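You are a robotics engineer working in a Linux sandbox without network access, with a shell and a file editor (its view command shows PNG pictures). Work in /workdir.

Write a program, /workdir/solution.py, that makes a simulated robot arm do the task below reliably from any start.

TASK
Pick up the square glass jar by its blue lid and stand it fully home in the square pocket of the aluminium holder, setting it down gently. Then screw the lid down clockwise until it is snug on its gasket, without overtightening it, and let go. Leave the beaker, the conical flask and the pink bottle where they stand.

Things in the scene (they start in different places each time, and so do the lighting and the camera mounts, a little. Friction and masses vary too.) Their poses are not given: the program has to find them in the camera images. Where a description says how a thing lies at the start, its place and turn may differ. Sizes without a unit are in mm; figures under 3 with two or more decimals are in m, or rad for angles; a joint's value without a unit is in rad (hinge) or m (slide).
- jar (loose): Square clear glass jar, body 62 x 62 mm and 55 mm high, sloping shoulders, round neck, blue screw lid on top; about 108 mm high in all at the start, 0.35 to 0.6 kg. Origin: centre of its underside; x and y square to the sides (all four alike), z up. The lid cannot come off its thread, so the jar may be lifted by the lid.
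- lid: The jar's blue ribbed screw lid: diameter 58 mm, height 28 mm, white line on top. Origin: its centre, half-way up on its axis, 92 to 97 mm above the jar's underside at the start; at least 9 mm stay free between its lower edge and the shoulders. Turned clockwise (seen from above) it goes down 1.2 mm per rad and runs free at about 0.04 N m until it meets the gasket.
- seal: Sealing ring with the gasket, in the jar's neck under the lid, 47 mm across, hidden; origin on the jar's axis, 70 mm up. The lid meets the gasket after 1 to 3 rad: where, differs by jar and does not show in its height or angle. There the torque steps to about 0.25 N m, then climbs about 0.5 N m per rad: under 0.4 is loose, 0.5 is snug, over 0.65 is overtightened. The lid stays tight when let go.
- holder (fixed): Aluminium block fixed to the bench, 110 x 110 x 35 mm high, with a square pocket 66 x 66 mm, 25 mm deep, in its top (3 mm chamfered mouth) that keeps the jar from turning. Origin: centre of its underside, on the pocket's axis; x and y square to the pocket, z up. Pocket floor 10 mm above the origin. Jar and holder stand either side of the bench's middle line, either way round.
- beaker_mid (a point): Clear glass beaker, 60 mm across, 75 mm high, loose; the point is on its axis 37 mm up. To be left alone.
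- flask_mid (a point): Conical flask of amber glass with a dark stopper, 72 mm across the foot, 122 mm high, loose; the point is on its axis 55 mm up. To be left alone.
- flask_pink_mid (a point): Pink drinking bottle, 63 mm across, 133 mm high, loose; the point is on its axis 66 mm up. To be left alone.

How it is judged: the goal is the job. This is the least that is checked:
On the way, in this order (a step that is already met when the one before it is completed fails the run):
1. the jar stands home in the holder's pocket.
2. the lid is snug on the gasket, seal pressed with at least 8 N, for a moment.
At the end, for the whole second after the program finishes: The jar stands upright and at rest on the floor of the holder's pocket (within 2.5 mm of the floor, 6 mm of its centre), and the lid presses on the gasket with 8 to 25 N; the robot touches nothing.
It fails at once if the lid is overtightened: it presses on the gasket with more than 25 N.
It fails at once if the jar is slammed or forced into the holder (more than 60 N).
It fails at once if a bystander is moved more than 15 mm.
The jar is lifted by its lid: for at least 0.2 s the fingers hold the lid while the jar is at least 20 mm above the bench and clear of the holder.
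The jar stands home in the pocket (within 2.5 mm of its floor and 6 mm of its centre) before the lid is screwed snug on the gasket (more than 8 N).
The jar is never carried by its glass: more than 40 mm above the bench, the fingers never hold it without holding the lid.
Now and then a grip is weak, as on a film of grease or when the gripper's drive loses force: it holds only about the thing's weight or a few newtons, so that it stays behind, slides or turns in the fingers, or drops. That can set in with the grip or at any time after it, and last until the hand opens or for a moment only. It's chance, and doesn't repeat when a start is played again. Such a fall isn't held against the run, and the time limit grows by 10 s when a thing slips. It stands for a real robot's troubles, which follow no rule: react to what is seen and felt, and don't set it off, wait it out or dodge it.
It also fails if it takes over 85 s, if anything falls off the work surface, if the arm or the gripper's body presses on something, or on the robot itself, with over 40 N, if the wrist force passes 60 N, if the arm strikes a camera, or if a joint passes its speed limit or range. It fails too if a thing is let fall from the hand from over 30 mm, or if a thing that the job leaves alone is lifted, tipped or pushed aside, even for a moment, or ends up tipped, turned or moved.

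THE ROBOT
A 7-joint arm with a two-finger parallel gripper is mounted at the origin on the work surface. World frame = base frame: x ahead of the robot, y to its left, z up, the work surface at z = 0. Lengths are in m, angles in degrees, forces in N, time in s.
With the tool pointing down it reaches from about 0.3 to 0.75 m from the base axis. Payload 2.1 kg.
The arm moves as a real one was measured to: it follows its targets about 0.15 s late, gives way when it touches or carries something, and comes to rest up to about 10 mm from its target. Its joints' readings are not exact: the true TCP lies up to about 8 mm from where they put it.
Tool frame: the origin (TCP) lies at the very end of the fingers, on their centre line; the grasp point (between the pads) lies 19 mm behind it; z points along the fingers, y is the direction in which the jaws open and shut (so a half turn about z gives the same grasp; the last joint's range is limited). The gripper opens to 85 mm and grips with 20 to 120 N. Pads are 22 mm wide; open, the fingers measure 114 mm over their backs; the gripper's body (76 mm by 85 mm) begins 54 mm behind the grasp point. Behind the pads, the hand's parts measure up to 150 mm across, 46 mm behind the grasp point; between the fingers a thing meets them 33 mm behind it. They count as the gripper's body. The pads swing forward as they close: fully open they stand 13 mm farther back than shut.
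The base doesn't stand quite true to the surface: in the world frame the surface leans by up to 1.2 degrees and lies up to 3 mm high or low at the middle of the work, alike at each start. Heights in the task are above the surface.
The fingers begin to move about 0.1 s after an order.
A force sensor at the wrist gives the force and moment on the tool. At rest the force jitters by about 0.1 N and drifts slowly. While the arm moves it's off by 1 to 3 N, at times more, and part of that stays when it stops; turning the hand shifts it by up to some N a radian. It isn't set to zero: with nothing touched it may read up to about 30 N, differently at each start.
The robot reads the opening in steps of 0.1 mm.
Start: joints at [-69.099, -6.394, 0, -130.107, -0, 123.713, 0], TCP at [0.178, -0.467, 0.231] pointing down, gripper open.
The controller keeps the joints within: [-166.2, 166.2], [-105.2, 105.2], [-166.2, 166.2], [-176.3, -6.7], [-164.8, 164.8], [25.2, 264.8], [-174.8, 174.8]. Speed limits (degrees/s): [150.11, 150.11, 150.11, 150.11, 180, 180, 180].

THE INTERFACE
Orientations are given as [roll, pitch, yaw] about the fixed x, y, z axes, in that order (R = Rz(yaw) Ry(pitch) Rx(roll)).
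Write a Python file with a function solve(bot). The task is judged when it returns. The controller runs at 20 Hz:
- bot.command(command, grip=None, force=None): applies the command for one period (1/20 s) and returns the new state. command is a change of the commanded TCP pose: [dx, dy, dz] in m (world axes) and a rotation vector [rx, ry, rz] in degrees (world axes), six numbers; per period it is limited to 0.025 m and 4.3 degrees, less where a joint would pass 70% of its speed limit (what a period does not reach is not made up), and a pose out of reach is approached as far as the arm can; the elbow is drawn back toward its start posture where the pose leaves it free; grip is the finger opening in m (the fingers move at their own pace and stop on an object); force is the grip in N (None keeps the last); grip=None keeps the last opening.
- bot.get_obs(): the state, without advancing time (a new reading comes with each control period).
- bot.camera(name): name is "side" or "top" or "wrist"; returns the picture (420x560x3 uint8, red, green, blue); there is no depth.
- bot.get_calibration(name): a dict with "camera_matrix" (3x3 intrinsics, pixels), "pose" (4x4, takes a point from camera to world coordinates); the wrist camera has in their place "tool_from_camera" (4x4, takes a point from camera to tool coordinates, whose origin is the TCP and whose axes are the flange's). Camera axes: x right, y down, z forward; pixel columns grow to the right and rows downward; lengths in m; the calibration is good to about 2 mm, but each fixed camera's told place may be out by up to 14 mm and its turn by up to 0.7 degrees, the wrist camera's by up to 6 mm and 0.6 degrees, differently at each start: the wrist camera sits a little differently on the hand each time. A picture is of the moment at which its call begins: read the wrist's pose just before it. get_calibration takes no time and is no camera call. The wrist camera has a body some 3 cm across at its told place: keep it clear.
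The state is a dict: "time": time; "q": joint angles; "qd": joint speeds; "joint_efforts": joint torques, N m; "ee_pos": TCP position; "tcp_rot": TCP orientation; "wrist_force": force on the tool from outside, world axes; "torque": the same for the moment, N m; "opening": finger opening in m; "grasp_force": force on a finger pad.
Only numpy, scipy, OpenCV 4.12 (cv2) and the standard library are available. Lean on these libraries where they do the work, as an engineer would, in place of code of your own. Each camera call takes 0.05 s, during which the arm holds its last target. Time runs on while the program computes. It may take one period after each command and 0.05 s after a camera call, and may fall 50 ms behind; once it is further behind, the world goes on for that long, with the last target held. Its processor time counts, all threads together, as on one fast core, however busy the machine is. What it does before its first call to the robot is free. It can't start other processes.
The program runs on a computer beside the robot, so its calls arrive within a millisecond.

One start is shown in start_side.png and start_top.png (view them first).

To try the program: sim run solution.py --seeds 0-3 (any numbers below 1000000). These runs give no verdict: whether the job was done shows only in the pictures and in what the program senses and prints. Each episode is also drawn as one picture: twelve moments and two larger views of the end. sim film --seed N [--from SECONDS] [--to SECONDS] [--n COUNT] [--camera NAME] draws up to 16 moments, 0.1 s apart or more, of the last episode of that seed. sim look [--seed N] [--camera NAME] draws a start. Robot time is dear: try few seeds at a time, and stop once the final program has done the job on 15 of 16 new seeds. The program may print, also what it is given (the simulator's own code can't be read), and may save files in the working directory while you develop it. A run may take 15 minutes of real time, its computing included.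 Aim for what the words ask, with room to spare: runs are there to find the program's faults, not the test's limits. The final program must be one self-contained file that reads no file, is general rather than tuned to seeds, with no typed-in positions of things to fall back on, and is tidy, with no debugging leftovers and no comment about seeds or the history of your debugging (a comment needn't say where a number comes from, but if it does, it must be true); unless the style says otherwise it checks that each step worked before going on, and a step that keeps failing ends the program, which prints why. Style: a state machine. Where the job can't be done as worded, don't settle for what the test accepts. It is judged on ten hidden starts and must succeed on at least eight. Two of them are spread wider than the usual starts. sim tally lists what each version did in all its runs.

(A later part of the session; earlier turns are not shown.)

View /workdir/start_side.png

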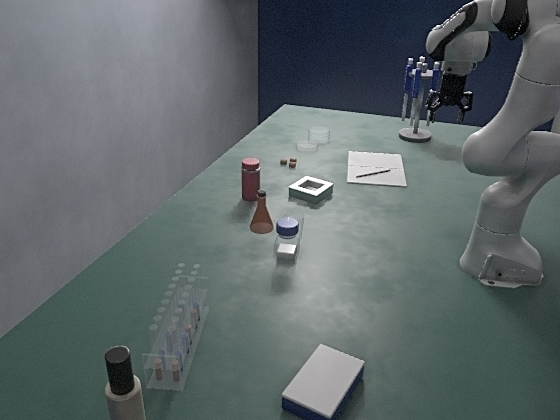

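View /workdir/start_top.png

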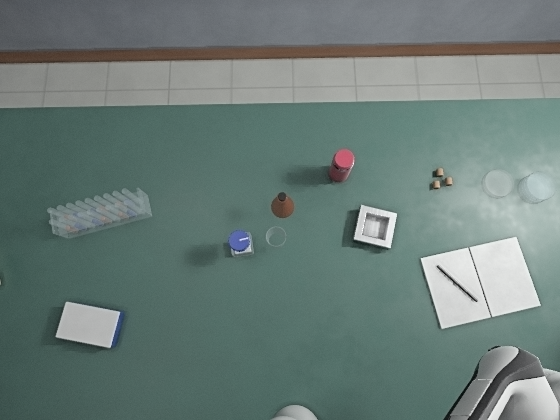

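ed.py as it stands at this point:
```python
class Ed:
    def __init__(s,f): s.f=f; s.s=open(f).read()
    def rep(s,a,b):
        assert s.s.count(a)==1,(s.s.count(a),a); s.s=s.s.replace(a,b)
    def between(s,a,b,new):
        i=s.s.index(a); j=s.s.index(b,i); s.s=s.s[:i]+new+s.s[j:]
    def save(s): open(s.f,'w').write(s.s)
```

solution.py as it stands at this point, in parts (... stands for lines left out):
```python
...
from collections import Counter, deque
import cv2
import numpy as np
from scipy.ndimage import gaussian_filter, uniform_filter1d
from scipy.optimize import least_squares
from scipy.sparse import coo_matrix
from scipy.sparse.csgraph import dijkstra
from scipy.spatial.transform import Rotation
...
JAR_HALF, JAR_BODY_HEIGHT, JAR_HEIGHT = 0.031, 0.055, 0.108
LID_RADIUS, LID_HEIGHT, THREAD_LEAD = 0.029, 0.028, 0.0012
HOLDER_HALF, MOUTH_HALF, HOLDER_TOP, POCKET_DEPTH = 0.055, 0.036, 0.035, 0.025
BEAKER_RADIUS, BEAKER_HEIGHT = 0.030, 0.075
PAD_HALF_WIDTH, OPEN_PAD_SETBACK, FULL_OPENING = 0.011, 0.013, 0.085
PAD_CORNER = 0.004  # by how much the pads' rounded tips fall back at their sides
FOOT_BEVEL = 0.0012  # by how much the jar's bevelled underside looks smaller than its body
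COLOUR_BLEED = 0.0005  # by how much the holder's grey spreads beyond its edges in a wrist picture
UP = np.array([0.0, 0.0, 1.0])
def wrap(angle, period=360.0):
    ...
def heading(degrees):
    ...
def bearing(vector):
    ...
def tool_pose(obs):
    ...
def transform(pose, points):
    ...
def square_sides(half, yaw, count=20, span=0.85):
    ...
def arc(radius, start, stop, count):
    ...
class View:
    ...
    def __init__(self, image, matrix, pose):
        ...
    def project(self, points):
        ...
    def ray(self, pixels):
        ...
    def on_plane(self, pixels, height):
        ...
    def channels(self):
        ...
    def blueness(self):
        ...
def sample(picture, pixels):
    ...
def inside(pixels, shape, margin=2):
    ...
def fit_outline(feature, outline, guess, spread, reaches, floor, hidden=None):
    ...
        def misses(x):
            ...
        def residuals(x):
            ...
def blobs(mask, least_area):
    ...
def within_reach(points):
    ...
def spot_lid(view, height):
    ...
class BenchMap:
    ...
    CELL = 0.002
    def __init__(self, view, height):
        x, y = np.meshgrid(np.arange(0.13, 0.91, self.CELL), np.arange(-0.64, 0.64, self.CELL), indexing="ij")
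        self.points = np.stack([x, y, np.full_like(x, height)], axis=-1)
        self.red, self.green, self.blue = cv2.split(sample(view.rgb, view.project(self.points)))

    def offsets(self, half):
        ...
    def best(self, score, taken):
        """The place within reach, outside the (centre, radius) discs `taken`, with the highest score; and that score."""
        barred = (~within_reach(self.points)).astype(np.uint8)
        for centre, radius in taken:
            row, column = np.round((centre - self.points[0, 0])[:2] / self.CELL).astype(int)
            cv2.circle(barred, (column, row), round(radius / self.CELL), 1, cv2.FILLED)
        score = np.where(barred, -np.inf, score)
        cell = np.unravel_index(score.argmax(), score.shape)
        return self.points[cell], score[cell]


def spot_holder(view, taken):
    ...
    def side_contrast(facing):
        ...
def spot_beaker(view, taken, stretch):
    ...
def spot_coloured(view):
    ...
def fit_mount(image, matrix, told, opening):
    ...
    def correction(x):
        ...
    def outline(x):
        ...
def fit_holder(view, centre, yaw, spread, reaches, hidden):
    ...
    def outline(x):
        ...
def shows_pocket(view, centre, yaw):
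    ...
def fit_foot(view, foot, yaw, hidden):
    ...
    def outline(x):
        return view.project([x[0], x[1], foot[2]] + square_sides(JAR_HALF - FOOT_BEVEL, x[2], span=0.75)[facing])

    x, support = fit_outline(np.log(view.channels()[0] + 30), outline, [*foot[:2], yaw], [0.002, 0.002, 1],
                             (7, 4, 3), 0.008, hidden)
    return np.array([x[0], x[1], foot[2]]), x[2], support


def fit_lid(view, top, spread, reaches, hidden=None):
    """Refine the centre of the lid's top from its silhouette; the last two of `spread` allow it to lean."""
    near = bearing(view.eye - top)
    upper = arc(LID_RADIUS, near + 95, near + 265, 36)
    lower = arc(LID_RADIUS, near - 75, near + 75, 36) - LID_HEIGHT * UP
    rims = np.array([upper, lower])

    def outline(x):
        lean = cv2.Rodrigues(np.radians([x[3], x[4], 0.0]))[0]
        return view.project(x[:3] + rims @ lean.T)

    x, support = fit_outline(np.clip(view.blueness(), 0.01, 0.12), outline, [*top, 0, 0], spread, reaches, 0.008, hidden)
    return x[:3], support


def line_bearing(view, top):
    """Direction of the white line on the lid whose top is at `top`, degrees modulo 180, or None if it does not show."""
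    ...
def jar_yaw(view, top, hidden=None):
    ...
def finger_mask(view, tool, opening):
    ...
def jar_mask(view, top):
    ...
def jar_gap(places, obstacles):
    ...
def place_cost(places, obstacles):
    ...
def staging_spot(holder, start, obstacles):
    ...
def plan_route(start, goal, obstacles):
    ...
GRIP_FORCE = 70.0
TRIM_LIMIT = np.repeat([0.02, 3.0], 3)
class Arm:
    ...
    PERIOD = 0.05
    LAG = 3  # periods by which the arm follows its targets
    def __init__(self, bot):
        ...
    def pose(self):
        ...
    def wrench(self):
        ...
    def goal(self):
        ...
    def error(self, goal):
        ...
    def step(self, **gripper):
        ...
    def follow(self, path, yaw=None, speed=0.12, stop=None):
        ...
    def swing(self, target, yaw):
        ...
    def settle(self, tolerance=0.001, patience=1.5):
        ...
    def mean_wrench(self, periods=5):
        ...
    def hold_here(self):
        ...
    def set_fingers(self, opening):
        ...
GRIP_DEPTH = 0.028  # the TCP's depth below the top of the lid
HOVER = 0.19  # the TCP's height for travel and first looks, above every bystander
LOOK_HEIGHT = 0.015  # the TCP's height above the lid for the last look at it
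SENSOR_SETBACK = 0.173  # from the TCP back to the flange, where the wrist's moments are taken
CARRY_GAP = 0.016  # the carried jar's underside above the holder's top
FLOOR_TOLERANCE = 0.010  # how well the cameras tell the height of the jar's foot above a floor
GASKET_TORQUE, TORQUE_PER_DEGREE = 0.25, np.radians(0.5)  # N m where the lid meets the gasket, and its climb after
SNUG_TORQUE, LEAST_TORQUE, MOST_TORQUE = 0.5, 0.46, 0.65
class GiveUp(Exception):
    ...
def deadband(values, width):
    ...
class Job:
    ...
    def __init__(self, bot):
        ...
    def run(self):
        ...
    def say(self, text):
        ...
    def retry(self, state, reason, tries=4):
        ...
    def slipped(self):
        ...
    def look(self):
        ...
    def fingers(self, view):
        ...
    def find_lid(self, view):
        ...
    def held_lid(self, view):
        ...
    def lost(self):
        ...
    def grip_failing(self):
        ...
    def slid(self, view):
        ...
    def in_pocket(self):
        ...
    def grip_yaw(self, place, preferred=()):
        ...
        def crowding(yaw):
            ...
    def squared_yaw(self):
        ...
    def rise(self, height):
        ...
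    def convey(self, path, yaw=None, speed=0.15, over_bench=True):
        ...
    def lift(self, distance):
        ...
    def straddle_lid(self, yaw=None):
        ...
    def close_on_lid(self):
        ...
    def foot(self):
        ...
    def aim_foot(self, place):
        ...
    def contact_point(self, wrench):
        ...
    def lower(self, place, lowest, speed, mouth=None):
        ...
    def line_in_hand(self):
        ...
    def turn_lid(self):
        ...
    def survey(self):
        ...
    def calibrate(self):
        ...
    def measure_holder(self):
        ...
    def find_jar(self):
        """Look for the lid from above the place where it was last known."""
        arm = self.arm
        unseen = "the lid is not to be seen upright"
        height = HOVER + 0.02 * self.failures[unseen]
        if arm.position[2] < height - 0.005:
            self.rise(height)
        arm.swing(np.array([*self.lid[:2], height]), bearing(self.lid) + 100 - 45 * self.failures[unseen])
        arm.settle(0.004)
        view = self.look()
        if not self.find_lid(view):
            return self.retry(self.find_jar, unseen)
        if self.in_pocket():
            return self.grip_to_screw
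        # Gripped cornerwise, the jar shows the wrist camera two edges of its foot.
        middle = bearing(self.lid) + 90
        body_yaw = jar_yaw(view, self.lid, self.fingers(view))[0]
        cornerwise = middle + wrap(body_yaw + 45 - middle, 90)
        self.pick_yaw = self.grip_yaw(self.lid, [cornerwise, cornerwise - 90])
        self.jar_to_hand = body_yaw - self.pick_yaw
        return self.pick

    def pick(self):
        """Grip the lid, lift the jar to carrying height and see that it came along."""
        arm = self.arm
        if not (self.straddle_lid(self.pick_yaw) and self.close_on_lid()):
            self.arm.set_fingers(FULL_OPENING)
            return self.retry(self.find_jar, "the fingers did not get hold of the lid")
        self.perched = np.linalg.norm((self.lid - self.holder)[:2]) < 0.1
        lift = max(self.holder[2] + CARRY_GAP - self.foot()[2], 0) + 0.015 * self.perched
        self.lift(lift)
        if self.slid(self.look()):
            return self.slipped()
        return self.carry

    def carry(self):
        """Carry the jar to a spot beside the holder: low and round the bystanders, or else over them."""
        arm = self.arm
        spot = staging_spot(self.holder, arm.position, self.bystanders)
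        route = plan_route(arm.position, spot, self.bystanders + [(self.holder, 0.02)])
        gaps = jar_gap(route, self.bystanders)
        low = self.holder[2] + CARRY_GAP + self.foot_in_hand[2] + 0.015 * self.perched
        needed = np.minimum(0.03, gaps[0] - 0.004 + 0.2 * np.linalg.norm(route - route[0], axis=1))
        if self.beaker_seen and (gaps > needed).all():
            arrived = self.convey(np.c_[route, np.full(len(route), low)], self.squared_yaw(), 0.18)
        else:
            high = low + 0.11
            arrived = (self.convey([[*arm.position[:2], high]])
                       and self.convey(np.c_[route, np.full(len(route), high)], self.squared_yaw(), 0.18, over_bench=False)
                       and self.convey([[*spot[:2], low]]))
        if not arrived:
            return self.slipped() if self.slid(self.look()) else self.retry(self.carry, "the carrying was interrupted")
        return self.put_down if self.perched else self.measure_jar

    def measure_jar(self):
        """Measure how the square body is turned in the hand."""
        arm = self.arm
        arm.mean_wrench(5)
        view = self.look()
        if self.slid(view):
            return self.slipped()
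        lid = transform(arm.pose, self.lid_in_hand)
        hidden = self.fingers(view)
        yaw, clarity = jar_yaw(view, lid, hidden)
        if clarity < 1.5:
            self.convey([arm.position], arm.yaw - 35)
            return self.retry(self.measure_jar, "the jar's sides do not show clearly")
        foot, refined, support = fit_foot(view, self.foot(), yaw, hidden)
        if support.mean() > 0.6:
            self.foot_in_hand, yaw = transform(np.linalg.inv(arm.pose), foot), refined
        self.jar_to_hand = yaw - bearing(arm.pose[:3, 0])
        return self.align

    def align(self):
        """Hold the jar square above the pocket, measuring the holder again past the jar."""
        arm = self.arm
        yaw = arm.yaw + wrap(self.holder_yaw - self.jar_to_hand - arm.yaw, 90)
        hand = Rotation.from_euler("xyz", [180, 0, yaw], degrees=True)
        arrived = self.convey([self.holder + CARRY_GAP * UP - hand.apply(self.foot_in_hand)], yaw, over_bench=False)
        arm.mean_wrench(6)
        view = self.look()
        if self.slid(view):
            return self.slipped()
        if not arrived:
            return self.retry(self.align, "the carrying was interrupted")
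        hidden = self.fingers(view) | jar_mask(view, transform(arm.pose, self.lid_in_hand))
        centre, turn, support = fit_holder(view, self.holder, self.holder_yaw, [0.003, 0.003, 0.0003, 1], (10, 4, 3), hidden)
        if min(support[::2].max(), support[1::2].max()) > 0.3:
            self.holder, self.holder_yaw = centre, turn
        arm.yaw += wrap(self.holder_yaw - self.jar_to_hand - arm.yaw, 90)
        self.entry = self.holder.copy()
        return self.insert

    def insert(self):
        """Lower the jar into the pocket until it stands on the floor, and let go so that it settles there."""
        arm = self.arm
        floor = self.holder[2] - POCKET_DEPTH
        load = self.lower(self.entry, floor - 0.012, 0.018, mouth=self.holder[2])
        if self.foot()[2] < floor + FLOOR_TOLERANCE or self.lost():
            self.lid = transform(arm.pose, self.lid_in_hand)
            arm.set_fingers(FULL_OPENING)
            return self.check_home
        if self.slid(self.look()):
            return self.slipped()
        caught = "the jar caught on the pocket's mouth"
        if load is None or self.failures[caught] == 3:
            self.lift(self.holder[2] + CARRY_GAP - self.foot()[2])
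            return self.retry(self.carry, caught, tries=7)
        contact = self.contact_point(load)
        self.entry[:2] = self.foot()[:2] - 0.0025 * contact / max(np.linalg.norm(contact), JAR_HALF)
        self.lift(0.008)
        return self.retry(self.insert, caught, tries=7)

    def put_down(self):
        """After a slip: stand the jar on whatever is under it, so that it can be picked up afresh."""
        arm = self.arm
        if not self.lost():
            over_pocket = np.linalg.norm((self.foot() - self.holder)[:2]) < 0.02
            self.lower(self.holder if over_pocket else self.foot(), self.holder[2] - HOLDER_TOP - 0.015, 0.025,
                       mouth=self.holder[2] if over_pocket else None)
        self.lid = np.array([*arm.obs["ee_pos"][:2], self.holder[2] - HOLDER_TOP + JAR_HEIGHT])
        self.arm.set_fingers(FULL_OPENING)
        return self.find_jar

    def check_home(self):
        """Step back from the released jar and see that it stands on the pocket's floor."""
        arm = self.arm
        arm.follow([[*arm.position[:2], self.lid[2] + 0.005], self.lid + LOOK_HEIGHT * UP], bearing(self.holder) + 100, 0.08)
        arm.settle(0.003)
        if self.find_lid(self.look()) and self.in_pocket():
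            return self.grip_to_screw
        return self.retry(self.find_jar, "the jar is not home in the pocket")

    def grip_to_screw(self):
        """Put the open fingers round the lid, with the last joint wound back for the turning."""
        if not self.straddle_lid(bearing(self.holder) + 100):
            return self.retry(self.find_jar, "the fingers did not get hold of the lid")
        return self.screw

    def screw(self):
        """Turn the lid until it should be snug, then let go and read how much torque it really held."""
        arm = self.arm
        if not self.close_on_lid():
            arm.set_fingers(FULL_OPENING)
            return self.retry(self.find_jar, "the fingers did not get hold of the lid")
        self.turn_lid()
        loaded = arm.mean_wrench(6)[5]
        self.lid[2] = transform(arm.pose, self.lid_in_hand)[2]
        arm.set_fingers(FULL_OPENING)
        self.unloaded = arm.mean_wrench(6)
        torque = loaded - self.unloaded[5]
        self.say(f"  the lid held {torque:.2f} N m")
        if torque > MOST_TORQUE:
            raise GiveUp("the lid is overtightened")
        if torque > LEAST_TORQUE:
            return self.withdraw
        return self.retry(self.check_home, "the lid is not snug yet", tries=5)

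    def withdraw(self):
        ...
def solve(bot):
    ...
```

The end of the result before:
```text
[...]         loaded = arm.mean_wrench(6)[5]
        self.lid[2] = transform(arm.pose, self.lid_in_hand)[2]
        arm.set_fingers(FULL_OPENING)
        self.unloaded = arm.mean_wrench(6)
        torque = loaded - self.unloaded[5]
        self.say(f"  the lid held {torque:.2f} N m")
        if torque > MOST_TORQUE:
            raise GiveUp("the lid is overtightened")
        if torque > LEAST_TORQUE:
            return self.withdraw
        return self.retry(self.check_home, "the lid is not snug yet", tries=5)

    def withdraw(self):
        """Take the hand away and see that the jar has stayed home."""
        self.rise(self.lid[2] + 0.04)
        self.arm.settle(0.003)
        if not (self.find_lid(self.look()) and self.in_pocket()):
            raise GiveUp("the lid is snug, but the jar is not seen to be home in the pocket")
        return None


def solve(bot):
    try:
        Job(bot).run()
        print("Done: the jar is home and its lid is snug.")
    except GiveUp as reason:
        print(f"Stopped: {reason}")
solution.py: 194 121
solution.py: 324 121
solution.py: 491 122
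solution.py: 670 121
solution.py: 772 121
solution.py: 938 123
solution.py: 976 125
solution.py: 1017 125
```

```bash
cd /workdir; sed -n 328,772p solution.py
```

```text
def line_bearing(view, top):
    """Direction of the white line on the lid whose top is at `top`, degrees modulo 180, or None if it does not show."""
    steps = np.arange(-0.022, 0.022, 0.0005)
    x, y = np.meshgrid(steps, steps)
    pixels = view.project(top + np.stack([x, y, 0 * x], axis=-1))
    seen = inside(pixels, view.rgb.shape) & (np.hypot(x, y) < 0.022)
    blueness = sample(view.blueness(), pixels)
    around = cv2.morphologyEx(blueness, cv2.MORPH_CLOSE, np.ones((15, 15)))
    pale = seen & (blueness < 0.5 * around) & (around > 0.04)
    for contour in sorted(blobs(pale, 60), key=cv2.contourArea, reverse=True):
        shape = cv2.moments(contour)
        stretch = complex(shape["mu20"] - shape["mu02"], 2 * shape["mu11"])
        if abs(stretch) > 0.6 * (shape["mu20"] + shape["mu02"]):
            return np.angle(stretch, deg=True) / 2
    return None


def jar_yaw(view, top, hidden=None):
    """Yaw of the square body under the lid at `top`, from its long straight edges, and how clear it is."""
    foot = top - JAR_HEIGHT * UP
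    body = np.concatenate([foot + arc(0.046, 0, 350, 36) + z * UP for z in (0, JAR_BODY_HEIGHT)])
    lid = np.concatenate([top + arc(LID_RADIUS + 0.003, 0, 350, 36) - z * UP for z in (0, LID_HEIGHT + 0.002)])
    mask = np.zeros(view.rgb.shape[:2], np.uint8)
    for points, value in ((body, 1), (lid, 0)):
        cv2.fillConvexPoly(mask, cv2.convexHull(view.project(points).astype(np.int32)), value)
    if hidden is not None:
        mask[hidden > 0] = 0
    rows, columns = np.nonzero(mask)
    smooth = cv2.GaussianBlur(np.log(view.channels()[0] + 30), (0, 0), 1.0)
    slope = np.stack([cv2.Sobel(smooth, -1, *order)[rows, columns] / 8 for order in ((1, 0), (0, 1))], axis=1)
    strength = np.linalg.norm(slope, axis=1)
    strong = strength > 0.008
    pixels, slope, strength = np.stack([columns, rows], axis=1)[strong], slope[strong], strength[strong]
    # Redrawn on a level plane, every level edge of the jar keeps its direction whatever its height.
    level = foot[2] + 0.02
    points = view.on_plane(pixels, level)
    tangents = view.on_plane(pixels + slope[:, ::-1] * [1, -1] / strength[:, None], level) - points
    directions = bearing(tangents.T)
    weights = np.minimum(strength, 0.04)
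    yaws = np.arange(0.0, 180.0, 0.5)
    scores = np.zeros(len(yaws))
    for i, yaw in enumerate(yaws):
        along = np.abs(wrap(directions - yaw, 180)) < 12
        across = (points[along] - foot) @ heading(yaw + 90)
        votes = np.histogram(across, 400, (-0.06, 0.06), weights=weights[along])[0]
        scores[i] = np.sum(uniform_filter1d(votes, 3) ** 2)
    scores = gaussian_filter(scores.reshape(2, -1).sum(axis=0), 2, mode="wrap")
    best = scores.argmax()
    rival = scores[np.abs(wrap(yaws[:len(scores)] - yaws[best], 90)) > 12].max()
    return yaws[best], scores[best] / max(rival, 1e-9)


def finger_mask(view, tool, opening):
    """The pixels that the two fingers may cover."""
    mask = np.zeros(view.rgb.shape[:2], np.uint8)
    for side in (1, -1):
        box = np.array([(x, side * (opening / 2 + y), z)
                        for x in (-0.013, 0.013) for y in (-0.001, 0.025) for z in (0.0, -0.06)])
        cv2.fillConvexPoly(mask, cv2.convexHull(view.project(transform(tool, box)).astype(np.int32)), 1)
    return mask


def jar_mask(view, top):
    """The pixels that the jar under the lid at `top` may cover."""
    mask = np.zeros(view.rgb.shape[:2], np.uint8)
    levels = ((LID_RADIUS + 0.002, 0), (0.046, JAR_HEIGHT - JAR_BODY_HEIGHT), (0.046, JAR_HEIGHT))
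    points = np.concatenate([top + arc(radius, 0, 350, 36) - drop * UP for radius, drop in levels])
    return cv2.fillConvexPoly(mask, cv2.convexHull(view.project(points).astype(np.int32)), 1)


# ---------------------------------------------------------------- the way between the bystanders

def jar_gap(places, obstacles):
    """The gap between a jar at each of `places` and the nearest of the (centre, radius) discs `obstacles`."""
    gaps = [np.linalg.norm(places[..., :2] - centre[:2], axis=-1) - radius for centre, radius in obstacles]
    return np.min(gaps + [np.ones(places.shape[:-1])], axis=0) - JAR_HALF * np.sqrt(2)


def place_cost(places, obstacles):
    """How unwelcome places are to the carried jar: near obstacles, or near the ends of the arm's reach."""
    reach = np.linalg.norm(places[..., :2], axis=-1)
    strain = np.maximum(np.maximum(0.33 - reach, reach - 0.72), 0)
    return 1 + (np.maximum(0.06 - jar_gap(places, obstacles), 0) / 0.012) ** 2 + (strain / 0.008) ** 2


def staging_spot(holder, start, obstacles):
    """A clear spot beside the holder with a clear straight way in, toward the middle of the bench if possible."""
    spots = holder + arc(0.125, 0, 350, 36)
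    crowding = place_cost(np.linspace(spots, holder, 8), obstacles).mean(axis=0) + place_cost(spots, obstacles)
    detour = np.linalg.norm((spots - start)[:, :2], axis=1) + np.linalg.norm(spots[:, :2], axis=1) + np.abs(spots[:, 1])
    return spots[np.argmin(crowding + 10 * detour)]


def plan_route(start, goal, obstacles):
    """The points (x, y) of a smooth route for the carried jar round the obstacles."""
    points = np.stack(np.meshgrid(np.arange(0.15, 0.85, 0.01), np.arange(-0.65, 0.65, 0.01), indexing="ij"), axis=-1)
    cost = place_cost(points, obstacles).ravel()
    index = np.arange(cost.size).reshape(points.shape[:2])
    links = [(index[:-1], index[1:], 1), (index[:, :-1], index[:, 1:], 1),
             (index[:-1, :-1], index[1:, 1:], np.sqrt(2)), (index[:-1, 1:], index[1:, :-1], np.sqrt(2))]
    tails, heads = (np.concatenate([link[k].ravel() for link in links]) for k in (0, 1))
    lengths = np.concatenate([np.full(link[0].size, link[2]) for link in links])
    graph = coo_matrix((lengths * (cost[tails] + cost[heads]), (tails, heads)), shape=(cost.size,) * 2)
    points = points.reshape(-1, 2)
    node, last = (np.linalg.norm(points - end[:2], axis=1).argmin() for end in (start, goal))
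    onward = dijkstra(graph, directed=False, indices=last, return_predecessors=True)[1]
    route = [start[:2]]
    while node != last:
        node = onward[node]
        route.append(points[node])
    route = np.pad(route + [goal[:2]], ((8, 8), (0, 0)), mode="reflect", reflect_type="odd")
    return gaussian_filter(route, (2, 0))[8:-8]


# ---------------------------------------------------------------- the arm

GRIP_FORCE = 70.0
TRIM_LIMIT = np.repeat([0.02, 3.0], 3)


class Arm:
    """Steers the downward-pointing tool by position and yaw, trimming out sag and joint friction."""
    PERIOD = 0.05
    LAG = 3  # periods by which the arm follows its targets

    def __init__(self, bot):
        self.bot = bot
        self.obs = bot.get_obs()
        self.position = np.array(self.obs["ee_pos"], float)
        self.yaw = float(self.obs["tcp_rot"][2])
        self.sent = (self.position.copy(), Rotation.from_matrix(self.pose[:3, :3]))
        self.past = deque([self.goal()] * self.LAG, self.LAG)
        self.trim = np.zeros(6)
        self.trimmed = np.ones(6)  # 0 for the axes whose trim is frozen during contact
        self.last_error = np.zeros(6)

    @property
    def pose(self):
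        return tool_pose(self.obs)

    @property
    def wrench(self):
        return np.concatenate([self.obs["wrist_force"], self.obs["torque"]])

    def goal(self):
        return self.position.copy(), Rotation.from_euler("xyz", [180, 0, self.yaw], degrees=True)

    def error(self, goal):
        """How far the tool is from `goal`: metres and a rotation vector in degrees."""
        turn = goal[1] * Rotation.from_matrix(self.pose[:3, :3]).inv()
        return np.concatenate([goal[0] - self.obs["ee_pos"], turn.as_rotvec(degrees=True)])

    def step(self, **gripper):
        """One control period toward self.position and self.yaw."""
        position, rotation = self.goal()
        most = np.repeat([0.004, 1.0], 3)
        error = np.clip(self.error(self.past[0]), -most, most)
        if np.linalg.norm(position - self.past[0][0]) < 0.015:
            self.trim += self.trimmed * (0.17 * error + 0.6 * (error - self.last_error))
            self.trim = np.clip(self.trim, -TRIM_LIMIT, TRIM_LIMIT)
        self.last_error = error
        self.past.append((position, rotation))
        shift = position + self.trim[:3] - self.sent[0]
        turn = (Rotation.from_rotvec(self.trim[3:], degrees=True) * rotation * self.sent[1].inv()).as_rotvec(degrees=True)
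        shift /= max(1, np.linalg.norm(shift) / 0.024)
        turn /= max(1, np.linalg.norm(turn) / 4.2)
        self.sent = (self.sent[0] + shift, Rotation.from_rotvec(turn, degrees=True) * self.sent[1])
        self.obs = self.bot.command([*shift, *turn], **gripper)

    def follow(self, path, yaw=None, speed=0.12, stop=None):
        """Move smoothly through the points `path` while turning to `yaw`; False if `stop()` ended it early."""
        path = np.vstack([self.position, path])
        along = np.concatenate([[0], np.cumsum(np.linalg.norm(np.diff(path, axis=0), axis=1))])
        first_yaw, turn = self.yaw, 0 if yaw is None else yaw - self.yaw
        cruise = max(along[-1] / speed, abs(turn) / 70, 0.1)
        ramp = np.hanning(int(np.clip(cruise, 0.3, 0.7) / self.PERIOD) + 2)[1:-1]
        progress = np.cumsum(np.convolve(np.ones(int(np.ceil(cruise / self.PERIOD))), ramp))
        for share in progress / progress[-1]:
            self.position = np.array([np.interp(share * along[-1], along, axis) for axis in path.T])
            self.yaw = first_yaw + share * turn
            self.step()
            if stop is not None and stop():
                return False
        return True

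    def swing(self, target, yaw):
        """Travel to `target` on an arc round the base."""
        ends = [(np.hypot(*p[:2]), bearing(p), p[2]) for p in (self.position, target)]
        self.follow([r * heading(a) + z * UP for r, a, z in np.linspace(*ends, 30)[1:]], yaw, speed=0.38)

    def settle(self, tolerance=0.001, patience=1.5):
        """Wait until the tool is still and at its goal, or as near as it gets in `patience` seconds."""
        for _ in range(int(patience / self.PERIOD)):
            before = self.obs["ee_pos"]
            self.step()
            error = self.error(self.goal())
            still = np.linalg.norm(np.subtract(self.obs["ee_pos"], before)) < tolerance / 3
            if still and np.linalg.norm(error[:3]) < tolerance and np.abs(error[3:]).max() < 400 * tolerance:
                return

    def mean_wrench(self, periods=5):
        readings = []
        for _ in range(periods):
            self.step()
            readings.append(self.wrench)
        return np.mean(readings, axis=0)

    def hold_here(self):
        """Take the present place as the goal, keeping the controller's target where it is."""
        here = np.array(self.obs["ee_pos"], float)
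        self.trim[:3] = self.sent[0] - here
        self.position = here
        self.past.extend([self.goal()] * self.LAG)
        self.trimmed[:] = 1
        self.last_error[:3] = 0

    def set_fingers(self, opening):
        """Order the fingers to `opening` and wait until they stop, letting the hand find its own place."""
        self.trimmed[:] = 0
        self.step(grip=opening, force=GRIP_FORCE)
        recent = deque(maxlen=4)
        for count in range(40):
            self.step()
            recent.append(self.obs["opening"])
            if count > 4 and np.ptp(recent) < 0.0003:
                break
        self.hold_here()


# ---------------------------------------------------------------- the job

GRIP_DEPTH = 0.028  # the TCP's depth below the top of the lid
HOVER = 0.19  # the TCP's height for travel and first looks, above every bystander
LOOK_HEIGHT = 0.015  # the TCP's height above the lid for the last look at it
SENSOR_SETBACK = 0.173  # from the TCP back to the flange, where the wrist's moments are taken
CARRY_GAP = 0.016  # the carried jar's underside above the holder's top
FLOOR_TOLERANCE = 0.010  # how well the cameras tell the height of the jar's foot above a floor
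GASKET_TORQUE, TORQUE_PER_DEGREE = 0.25, np.radians(0.5)  # N m where the lid meets the gasket, and its climb after
SNUG_TORQUE, LEAST_TORQUE, MOST_TORQUE = 0.5, 0.46, 0.65


class GiveUp(Exception):
    pass


def deadband(values, width):
    return np.sign(values) * np.maximum(np.abs(values) - width, 0)


class Job:
    """The state machine. Each state is a method that returns the next state, or None when the job is done."""

    def __init__(self, bot):
        self.bot = bot
        self.arm = Arm(bot)
        wrist = bot.get_calibration("wrist")
        self.matrix = np.array(wrist["camera_matrix"])
        self.mount = self.told_mount = np.array(wrist["tool_from_camera"])
        self.failures = Counter()
        self.holder = self.holder_yaw = None  # centre of its top
        self.lid = None  # centre of its top
        self.overview = None  # the top camera's picture of the start
        self.decoys = []  # discs round things that proved not to be the holder
        self.bystanders = []
        self.beaker_seen = False
        self.lid_in_hand = self.foot_in_hand = self.lid_as_gripped = None  # in tool coordinates
        self.pick_yaw = None
        self.perched = False  # picked from on top of the holder, so it may hang askew
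        self.entry = None  # where the jar's foot is aimed
        self.jar_to_hand = None  # the jar's yaw less the hand's
        self.unloaded = None  # the wrist's reading with an empty hand

    def run(self):
        state = self.survey
        while state is not None:
            self.say(state.__name__)
            state = state()

    def say(self, text):
        print(f"{self.arm.obs['time']:5.1f} s  {text}")

    def retry(self, state, reason, tries=4):
        """Go on with `state` after a failure, unless that failure keeps coming back."""
        self.failures[reason] += 1
        if self.failures[reason] >= tries:
            raise GiveUp(f"{reason} ({tries} times)")
        self.say(f"  {reason}")
        return state

    def slipped(self):
        return self.retry(self.put_down, "the jar slipped")

    # ---- looking

    def look(self):
        self.arm.obs = self.bot.get_obs()
        return View(self.bot.camera("wrist"), self.matrix, self.arm.pose @ self.mount)

    def fingers(self, view):
        return finger_mask(view, self.arm.pose, self.arm.obs["opening"])

    def find_lid(self, view):
        """Measure the free-standing lid with the wrist camera; False if it is not in sight."""
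        spotted = spot_lid(view, self.lid[2])
        if spotted is None:
            return False
        guess = view.eye + (spotted[0] - view.eye) / spotted[1]
        for lean in (1, 15):
            top, support = fit_lid(view, guess, [0.01, 0.01, 0.02, lean, lean], (24, 10, 4, 3), self.fingers(view))
            if support[0] > 0.65 and support[1] > 0.25:
                self.lid = top
                return True
        return False

    def held_lid(self, view):
        """Where the held lid's top shows, in tool coordinates, or None if it is not between the fingers."""
        tool = self.arm.pose
        top, support = fit_lid(view, transform(tool, self.lid_in_hand), [0.001, 0.001, 0.01, 0.1, 0.1],
                                  (20, 8, 3), self.fingers(view))
        return transform(np.linalg.inv(tool), top) if support[1] > 0.12 else None

    def lost(self):
        return self.arm.obs["opening"] < 2 * LID_RADIUS - 0.006

    def grip_failing(self):
        return self.lost() or self.arm.obs["grasp_force"] < GRIP_FORCE / 3

    def slid(self, view):
        seen = None if self.grip_failing() else self.held_lid(view)
        return seen is None or np.linalg.norm(seen - self.lid_as_gripped) > 0.004

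    def in_pocket(self):
        """Whether the lid, as last measured, is where it is when the jar stands on the pocket's floor."""
        offset = self.lid - self.holder - (JAR_HEIGHT - POCKET_DEPTH) * UP
        return np.linalg.norm(offset[:2]) < 0.008 and abs(offset[2]) < FLOOR_TOLERANCE

    # ---- moving

    def grip_yaw(self, place, preferred=()):
        """A hand yaw that keeps the fingers off bystanders and the last joint well toward its counter-clockwise end."""
        def crowding(yaw):
            backs = [place + side * 0.06 * heading(yaw + 90) for side in (1, -1)]
            gaps = [np.linalg.norm((back - centre)[:2]) - radius for back in backs for centre, radius in self.bystanders]
            return round(max(0.025 - min(gaps, default=1), 0) / 0.005)

        turns = [100, 115, 85, 130, 70, 55, 40, 25, 10, -5, -20, -35]
        return min([*preferred, *(bearing(place) + turn for turn in turns)], key=crowding)

    def squared_yaw(self):
        """The hand yaw at the holder that puts the jar square to the pocket."""
        middle = bearing(self.holder) + 90
        return middle + wrap(self.holder_yaw - self.jar_to_hand - middle, 90)

    def rise(self, height):
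        self.arm.follow([[*self.arm.position[:2], height]], speed=0.08)

    def convey(self, path, yaw=None, speed=0.15, over_bench=True):
        """Move the held jar; False if that was cut short because the grip failed or the jar met something.

        Unless there is bare bench underneath to stand it on, a weakening grip is no reason to stop.
        """
        arm = self.arm
        before = arm.wrench[:2]
        failing = self.grip_failing if over_bench else self.lost
        arrived = arm.follow(path, yaw, speed, stop=lambda: failing() or np.linalg.norm(arm.wrench[:2] - before) > 15)
        if not arrived:
            arm.hold_here()
        return arrived

    def lift(self, distance):
        """Raise the held jar and wait until the arm has taken up its weight."""
        arm = self.arm
        if self.convey([arm.position + distance * UP], speed=0.07):
            for _ in range(25):
                if arm.obs["ee_pos"][2] > arm.position[2] - 0.003 or self.grip_failing():
                    break
                arm.step()

    def straddle_lid(self, yaw=None):
        """Bring the open fingers down either side of the lid; False if they meet something."""
        arm = self.arm
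        above = self.lid + LOOK_HEIGHT * UP
        if np.linalg.norm(arm.position - above) > 0.005:
            arm.follow([above], yaw)
            arm.settle(0.003)
            self.find_lid(self.look())  # if glare spoils this closer look, the earlier one will do
        free = arm.wrench[2]
        path = [self.lid + 0.005 * UP, self.lid - GRIP_DEPTH * UP]
        if not arm.follow(path, speed=0.05, stop=lambda: arm.wrench[2] - free > 10):
            arm.hold_here()
            return False
        arm.settle(0.001)
        self.unloaded = arm.mean_wrench(4)
        return True

    def close_on_lid(self):
        """Grip the straddled lid and note where it and the jar's foot are in the hand; False if it is not held."""
        arm = self.arm
        arm.set_fingers(0.0)
        to_tool = np.linalg.inv(arm.pose)
        # The pads centre the jar and square it up along the direction in which they close.
        self.lid_in_hand = transform(to_tool, self.lid) * [1, 0, 1]
        self.foot_in_hand = transform(to_tool, self.lid - JAR_HEIGHT * UP) * [1, 0, 1]
        if abs(arm.obs["opening"] - 2 * LID_RADIUS) > 0.005:
            return False
        self.lid_as_gripped = self.held_lid(self.look())
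        return self.lid_as_gripped is not None

    def foot(self):
        return transform(self.arm.pose, self.foot_in_hand)

    def aim_foot(self, place):
        """Set the hand's goal so that the jar's foot comes over `place`, however the hand leans just now."""
        self.arm.position[:2] = place[:2] - (self.arm.pose[:3, :3] @ self.foot_in_hand)[:2]

    def contact_point(self, wrench):
        """Where under the jar's foot, relative to its centre, a single force would give `wrench`."""
        lever = self.arm.pose[:3, :3] @ (self.foot_in_hand + SENSOR_SETBACK * UP)
        moment = wrench[3:] - np.cross(lever, wrench[:3])
        return np.array([-moment[1], moment[0]]) / wrench[2]

    def lower(self, place, lowest, speed, mouth=None):
        """Lower the jar's foot onto `place` until it bears on something; returns the load that this makes.

        Returns None if the jar is lost, or if the foot gets down to the height `lowest` and meets nothing.
        Above the height `mouth` it goes down only as fast as the foot comes over `place`.
        """
        arm = self.arm
        hanging = arm.mean_wrench(4)
        place, load = np.array(place), np.zeros(6)
        pressed = 0
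        for _ in range(240):
            height = self.foot()[2]
            if height < lowest or self.lost():
                break
            load += 0.5 * (arm.wrench - hanging - load)
            pressed = pressed + 1 if load[2] > 6.5 else 0
            if pressed >= 4 or load[2] > 18:
                arm.hold_here()
                return load
            place[:2] += np.clip(deadband(load[:2], 2.0) * 0.00012, -0.0005, 0.0005)
            self.aim_foot(place)
            pace = (speed if height - lowest > 0.024 else 0.012) * np.clip(1.2 - load[2] / 8, 0, 1)
            if mouth is not None and height > mouth and load[2] < 2:
                astray = np.linalg.norm((self.foot() - place)[:2]) + JAR_HALF * np.radians(abs(arm.error(arm.goal())[5]))
```

```bash
cd /workdir; python3 - <<'E'
from ed import Ed
c=Ed('solution.py')
c.rep('''"""The place within reach, outside the (centre, radius) discs `taken`, with the highest score; and that score."""''','''"""The best-scoring place within reach and outside the (centre, radius) discs `taken`, and its score."""''')
c.rep("self.red, self.green, self.blue = cv2.split","self.red, self.green, _ = cv2.split")
c.rep('''    x, support = fit_outline(np.clip(view.blueness(), 0.01, 0.12), outline,''','''    blueness = np.clip(view.blueness(), 0.01, 0.12)  # the lid's side, mirroring the holder, is less blue than its top
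    x, support = fit_outline(blueness, outline,''')
c.rep("def fit_lid(view, top, spread, reaches, hidden=None)","def fit_lid(view, top, spread, reaches, hidden)")
c.rep("def jar_yaw(view, top, hidden=None)","def jar_yaw(view, top, hidden)")
c.rep("    if hidden is not None:\n        mask[hidden > 0] = 0","    mask[hidden > 0] = 0")
c.rep("        turn = (Rotation.from_rotvec(self.trim[3:], degrees=True) * rotation * self.sent[1].inv()).as_rotvec(degrees=True)","        turn = Rotation.from_rotvec(self.trim[3:], degrees=True) * rotation * self.sent[1].inv()\n        turn = turn.as_rotvec(degrees=True)")
c.rep('''    def mean_wrench(self, periods=5):
''','''    def wait(self, periods):
        for _ in range(periods):
            self.step()

    def mean_wrench(self, periods):
''')
c.rep("        arm.mean_wrench(5)\n","        arm.wait(5)\n");c.rep("        arm.mean_wrench(6)\n        view","        arm.wait(6)\n        view")
c.rep("                                  (20, 8, 3), self.fingers(view))","                               (20, 8, 3), self.fingers(view))")
c.rep('''            gaps = [np.linalg.norm((back - centre)[:2]) - radius for back in backs for centre, radius in self.bystanders]''','''            gaps = [np.linalg.norm((back - centre)[:2]) - radius
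                    for back in backs for centre, radius in self.bystanders]''')
c.rep("def grip_yaw(self, place, preferred=()):","def grip_yaw(self, place, preferred):")
c.rep('''"""A hand yaw that keeps the fingers off bystanders and the last joint well toward its counter-clockwise end."""''','''"""The first of the `preferred` hand yaws that keeps the fingers off the bystanders, or else another."""''')
c.rep("                astray = np.linalg.norm((self.foot() - place)[:2]) + JAR_HALF * np.radians(abs(arm.error(arm.goal())[5]))","                twist = np.radians(abs(arm.error(arm.goal())[5]))\n                astray = np.linalg.norm((self.foot() - place)[:2]) + JAR_HALF * twist")
c.rep('''            arrived = (self.convey([[*arm.position[:2], high]])
                       and self.convey(np.c_[route, np.full(len(route), high)], self.squared_yaw(), 0.18, over_bench=False)''','''            overhead = np.c_[route, np.full(len(route), high)]
            arrived = (self.convey([[*arm.position[:2], high]])
                       and self.convey(overhead, self.squared_yaw(), 0.18, over_bench=False)''')
c.rep("[0.003, 0.003, 0.0003, 1], (10, 4, 3), hidden)","[0.003, 0.003, 0.0003, 1],\n                                           (10, 4, 3), hidden)")
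c.rep('''        arm.follow([[*arm.position[:2], self.lid[2] + 0.005], self.lid + LOOK_HEIGHT * UP], bearing(self.holder) + 100, 0.08)''','''        path = [[*arm.position[:2], self.lid[2] + 0.005], self.lid + LOOK_HEIGHT * UP]
        arm.follow(path, bearing(self.holder) + WOUND_BACK, 0.08)''')
c.rep("straddle_lid(bearing(self.holder) + 100)","straddle_lid(bearing(self.holder) + WOUND_BACK)")
c.rep("bearing(self.lid) + 100 - 45","bearing(self.lid) + WOUND_BACK - 45")
c.rep("GASKET_TORQUE, TORQUE_PER","WOUND_BACK = 100.0  # the hand's yaw less its bearing from the base; leaves the last joint room to turn clockwise\nGASKET_TORQUE, TORQUE_PER")
c.rep("def straddle_lid(self, yaw=None)","def straddle_lid(self, yaw)")
c.rep('''        hand = Rotation.from_euler("xyz", [180, 0, yaw], degrees=True)
        arrived''','''        if yaw > bearing(self.holder) + 150:
            yaw -= 90  # stay within the last joint's range
        hand = Rotation.from_euler("xyz", [180, 0, yaw], degrees=True)
        arrived''')
c.rep("        lift = max(self.holder[2] + CARRY_GAP - self.foot()[2], 0) + 0.015 * self.perched\n        self.lift(lift)","        self.lift(max(self.holder[2] + CARRY_GAP - self.foot()[2], 0) + 0.015 * self.perched)")
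c.s=c.s.replace("        self.arm.set_fingers(FULL_OPENING)","        arm.set_fingers(FULL_OPENING)")
c.rep('''"""After a slip: stand the jar on whatever is under it, so that it can be picked up afresh."""''','''"""Stand a jar that has slipped or may hang askew on what is under it, to be picked up afresh."""''')
c.rep('''"""Measure how the square body is turned in the hand."""''','''"""Measure how the square body is turned in the hand, and where its foot is."""''')
c.rep('''        if self.foot()[2] < floor + FLOOR_TOLERANCE or self.lost():
''','''        if self.foot()[2] < floor + FLOOR_TOLERANCE or self.lost():
            self.say(f"  letting go with the jar's foot {1000 * (self.holder[2] - self.foot()[2]):.0f} mm into the pocket")
''')
c.rep('''self.say(f"  letting go with the jar's foot {1000 * (self.holder[2] - self.foot()[2]):.0f} mm into the pocket")''','''self.say(f"  letting go at a depth of {1000 * (self.holder[2] - self.foot()[2]):.0f} mm")''')
c.rep("SENSOR_SETBACK = 0.173  # from the TCP back to the flange, where the wrist's moments are taken","SENSOR_SETBACK = 0.173  # from the TCP back to the flange, taken as the force sensor's origin")
c.rep("FLOOR_TOLERANCE = 0.010  # how well the cameras tell the height of the jar's foot above a floor","FLOOR_TOLERANCE = 0.010  # allowance for error in the foot's height; a jar caught on the mouth is over 20 mm up")
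c.save()
E
awk 'length>120{print NR}' solution.py; python3 -m pyflakes solution.py 2>&1 | head; sim run solution.py --seeds 100-107 > o.txt; grep -v " s  [a-z_]*$" o.txt
```

```text
seed 100: ran (36.3 s, 0.4 s of it while the program computed)
  peaks (forces smoothed over 0.04 s; joint_speed as a share of its limit): {'wrist_N': 11.88, 'joint_speed': 0.36}
  printed:
     22.8 s    letting go at a depth of 27 mm
     33.4 s    the lid held 0.50 N m
    Done: the jar is home and its lid is snug.
seed 101: ran (49.11 s, 0.41 s of it while the program computed)
  peaks (forces smoothed over 0.04 s; joint_speed as a share of its limit): {'wrist_N': 12.79, 'joint_speed': 0.39}
  printed:
     23.9 s    letting go at a depth of 27 mm
     37.0 s    the lid held 0.42 N m
     37.0 s    the lid is not snug yet
     46.2 s    the lid held 0.52 N m
    Done: the jar is home and its lid is snug.
seed 102: ran (39.44 s, 0.39 s of it while the program computed)
  peaks (forces smoothed over 0.04 s; joint_speed as a share of its limit): {'wrist_N': 13.9, 'joint_speed': 0.32}
  printed:
     22.3 s    letting go at a depth of 27 mm
     36.5 s    the lid held 0.49 N m
    Done: the jar is home and its lid is snug.
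seed 103: ran (37.85 s, 0.4 s of it while the program computed)
  peaks (forces smoothed over 0.04 s; joint_speed as a share of its limit): {'wrist_N': 13.62, 'joint_speed': 0.27}
  printed:
     20.6 s    letting go at a depth of 24 mm
     35.0 s    the lid held 0.53 N m
    Done: the jar is home and its lid is snug.
seed 104: ran (39.78 s, 0.42 s of it while the program computed)
  peaks (forces smoothed over 0.04 s; joint_speed as a share of its limit): {'wrist_N': 10.27, 'joint_speed': 0.24}
  printed:
     23.3 s    letting go at a depth of 26 mm
     36.9 s    the lid held 0.55 N m
    Done: the jar is home and its lid is snug.
seed 105: ran (36.83 s, 0.43 s of it while the program computed)
  peaks (forces smoothed over 0.04 s; joint_speed as a share of its limit): {'wrist_N': 11.82, 'joint_speed': 0.21}
  printed:
     21.7 s    letting go at a depth of 25 mm
     33.9 s    the lid held 0.48 N m
    Done: the jar is home and its lid is snug.
seed 106: ran (39.54 s, 0.39 s of it while the program computed)
  peaks (forces smoothed over 0.04 s; joint_speed as a share of its limit): {'wrist_N': 13.81, 'joint_speed': 0.38}
  printed:
     22.9 s    letting go at a depth of 27 mm
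     36.6 s    the lid held 0.53 N m
    Done: the jar is home and its lid is snug.
seed 107: ran (36.81 s, 0.41 s of it while the program computed)
  peaks (forces smoothed over 0.04 s; joint_speed as a share of its limit): {'wrist_N': 10.17, 'joint_speed': 0.28}
  printed:
     21.9 s    letting go at a depth of 28 mm
     33.9 s    the lid held 0.53 N m
    Done: the jar is home and its lid is snug.
seed 100 drawn, picture: /workdir/pics/film_45_100.png
seed 101 drawn, picture: /workdir/pics/film_45_101.png
seed 102 drawn, picture: /workdir/pics/film_45_102.png
seed 103 drawn, picture: /workdir/pics/film_45_103.png
seed 104 drawn, picture: /workdir/pics/film_45_104.png
seed 105 drawn, picture: /workdir/pics/film_45_105.png
seed 106 drawn, picture: /workdir/pics/film_45_106.png
seed 107 drawn, picture: /workdir/pics/film_45_107.png
8 run
```

```bash
cd /workdir; sim run solution.py --seeds 108-115 > o2.txt; grep -v " s  [a-z_]*$" o2.txt; sim tally | tail -8; python3 - <<'E'
import cv2,glob,numpy as np
L=[]
for s in range(100,116):
    a=cv2.imread(sorted(glob.glob(f'pics/film_*_{s}.png'))[-1])
    start=cv2.resize(a[:225,:300],(400,300)); end=cv2.resize(a[450:675,900:1200],(400,300)); w=cv2.resize(a[675:,:600],(400,300))
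    L.append(np.hstack([start[60:260,50:270],end[60:260,50:270],w[40:240,100:300]]))
L+= [L[0]*0]*2
cv2.imwrite('m.png',np.vstack([np.hstack(L[i:i+3]) for i in range(0,18,3)]))
E
```

View /workdir/m.png

```text
seed 108: ran (38.92 s, 0.42 s of it while the program computed)
  peaks (forces smoothed over 0.04 s; joint_speed as a share of its limit): {'wrist_N': 10.45, 'joint_speed': 0.37}
  printed:
     22.9 s    letting go at a depth of 23 mm
     36.0 s    the lid held 0.51 N m
    Done: the jar is home and its lid is snug.
seed 109: ran (37.21 s, 0.41 s of it while the program computed)
  peaks (forces smoothed over 0.04 s; joint_speed as a share of its limit): {'wrist_N': 13.13, 'joint_speed': 0.31}
  printed:
     20.2 s    letting go at a depth of 22 mm
     34.3 s    the lid held 0.48 N m
    Done: the jar is home and its lid is snug.
seed 110: ran (37.06 s, 0.41 s of it while the program computed)
  peaks (forces smoothed over 0.04 s; joint_speed as a share of its limit): {'wrist_N': 10.45, 'joint_speed': 0.26}
  printed:
     21.9 s    letting go at a depth of 25 mm
     34.2 s    the lid held 0.53 N m
    Done: the jar is home and its lid is snug.
seed 111: ran (40.68 s, 0.43 s of it while the program computed)
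  peaks (forces smoothed over 0.04 s; joint_speed as a share of its limit): {'wrist_N': 10.53, 'joint_speed': 0.38}
  printed:
     24.9 s    letting go at a depth of 24 mm
     37.8 s    the lid held 0.47 N m
    Done: the jar is home and its lid is snug.
seed 112: ran (38.98 s, 0.38 s of it while the program computed)
  peaks (forces smoothed over 0.04 s; joint_speed as a share of its limit): {'wrist_N': 12.43, 'joint_speed': 0.22}
  printed:
     22.7 s    letting go at a depth of 25 mm
     36.1 s    the lid held 0.53 N m
    Done: the jar is home and its lid is snug.
seed 113: ran (40.24 s, 0.39 s of it while the program computed)
  peaks (forces smoothed over 0.04 s; joint_speed as a share of its limit): {'wrist_N': 12.9, 'joint_speed': 0.37}
  printed:
     25.0 s    letting go at a depth of 24 mm
     37.1 s    the lid held 0.51 N m
    Done: the jar is home and its lid is snug.
seed 114: ran (36.82 s, 0.42 s of it while the program computed)
  peaks (forces smoothed over 0.04 s; joint_speed as a share of its limit): {'wrist_N': 10.3, 'joint_speed': 0.27}
  printed:
     22.0 s    letting go at a depth of 27 mm
     33.9 s    the lid held 0.51 N m
    Done: the jar is home and its lid is snug.
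seed 115: ran (39.68 s, 0.38 s of it while the program computed)
  peaks (forces smoothed over 0.04 s; joint_speed as a share of its limit): {'wrist_N': 12.75, 'joint_speed': 0.44}
  printed:
     23.0 s    letting go at a depth of 25 mm
     36.6 s    the lid held 0.54 N m
    Done: the jar is home and its lid is snug.
seed 108 drawn, picture: /workdir/pics/film_53_108.png
seed 109 drawn, picture: /workdir/pics/film_53_109.png
seed 110 drawn, picture: /workdir/pics/film_53_110.png
seed 111 drawn, picture: /workdir/pics/film_53_111.png
seed 112 drawn, picture: /workdir/pics/film_53_112.png
seed 113 drawn, picture: /workdir/pics/film_53_113.png
seed 114 drawn, picture: /workdir/pics/film_53_114.png
seed 115 drawn, picture: /workdir/pics/film_53_115.png
8 run
version 10, inj_B.py: 1 runs, on seeds 17; peak wrist force 8 N, highest fall 0 mm, largest shift of a thing to be left alone 0 mm
version 11, inj_C.py: 1 runs, on seeds 18; peak wrist force 16 N, highest fall 13 mm, largest shift of a thing to be left alone 0 mm
version 12, inj_D.py: 1 runs, on seeds 19; peak wrist force 11 N, highest fall 0 mm, largest shift of a thing to be left alone 0 mm
version 13, inj_E.py: 1 runs, on seeds 20; peak wrist force 11 N, highest fall 0 mm, largest shift of a thing to be left alone 0 mm
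version 14, inj_F.py: 1 runs, on seeds 21; peak wrist force 7 N, highest fall 13 mm, largest shift of a thing to be left alone 0 mm
version 15, inj_G.py: 1 runs, on seeds 22; peak wrist force 14 N, highest fall 0 mm, largest shift of a thing to be left alone 0 mm
version 16, inj_H.py: 1 runs, on seeds 23; peak wrist force 6 N, highest fall 6 mm, largest shift of a thing to be left alone 0 mm
version 17, solution.py as it stands: 16 runs, on seeds 100-115; peak wrist force 14 N, highest fall 0 mm, largest shift of a thing to be left alone 0 mm
```

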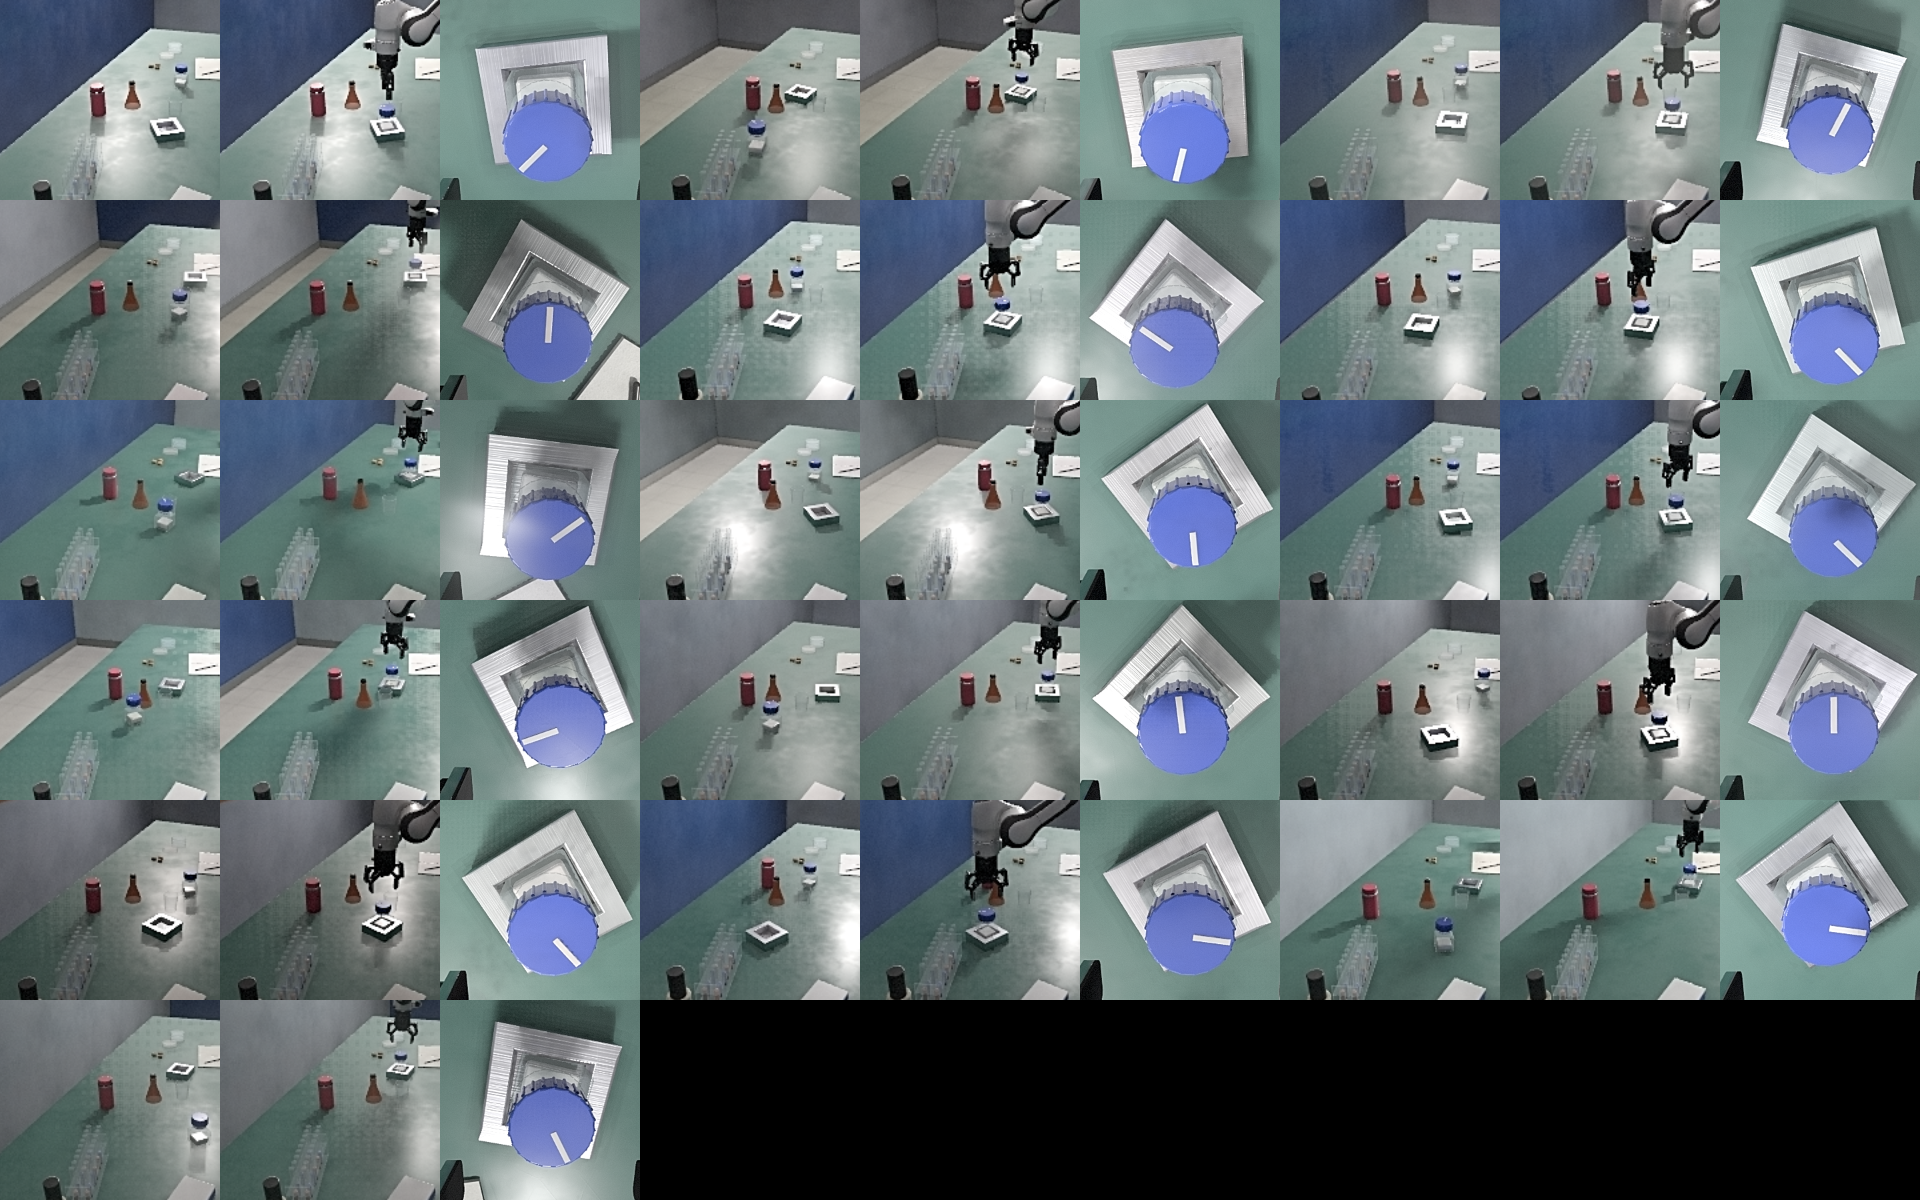

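```bash
cd /workdir; sim tally; grep -c "DBG\|seed\|open(" solution.py; rm -rf d __pycache__ t[0-9]*.py tq.py inj*.py e0.py e1.py lib0.py dev.py vis.py ctl.py wrap.py dbg.py ed.py plot.py show.py *.sh o*.txt m.png m[0-9].png p.png; ls
```

```text
versions 1-5: 14 runs
version 6, dev.py: 3 runs, on seeds 2,5-6; peak wrist force 13 N, highest fall 0 mm, largest shift of a thing to be left alone 0 mm
version 7, dev.py: 6 runs, on seeds 7-12; peak wrist force 13 N, highest fall 0 mm, largest shift of a thing to be left alone 0 mm
version 8, dev.py: 6 runs, on seeds 7,9,12-15; peak wrist force 14 N, highest fall 0 mm, largest shift of a thing to be left alone 0 mm
version 9, inj_A.py: 1 runs, on seeds 16; peak wrist force 12 N, highest fall 28 mm, largest shift of a thing to be left alone 0 mm
version 10, inj_B.py: 1 runs, on seeds 17; peak wrist force 8 N, highest fall 0 mm, largest shift of a thing to be left alone 0 mm
version 11, inj_C.py: 1 runs, on seeds 18; peak wrist force 16 N, highest fall 13 mm, largest shift of a thing to be left alone 0 mm
version 12, inj_D.py: 1 runs, on seeds 19; peak wrist force 11 N, highest fall 0 mm, largest shift of a thing to be left alone 0 mm
version 13, inj_E.py: 1 runs, on seeds 20; peak wrist force 11 N, highest fall 0 mm, largest shift of a thing to be left alone 0 mm
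version 14, inj_F.py: 1 runs, on seeds 21; peak wrist force 7 N, highest fall 13 mm, largest shift of a thing to be left alone 0 mm
version 15, inj_G.py: 1 runs, on seeds 22; peak wrist force 14 N, highest fall 0 mm, largest shift of a thing to be left alone 0 mm
version 16, inj_H.py: 1 runs, on seeds 23; peak wrist force 6 N, highest fall 6 mm, largest shift of a thing to be left alone 0 mm
version 17, solution.py as it stands: 16 runs, on seeds 100-115; peak wrist force 14 N, highest fall 0 mm, largest shift of a thing to be left alone 0 mm
0
pics
solution.py
start_side.png
start_top.png
```

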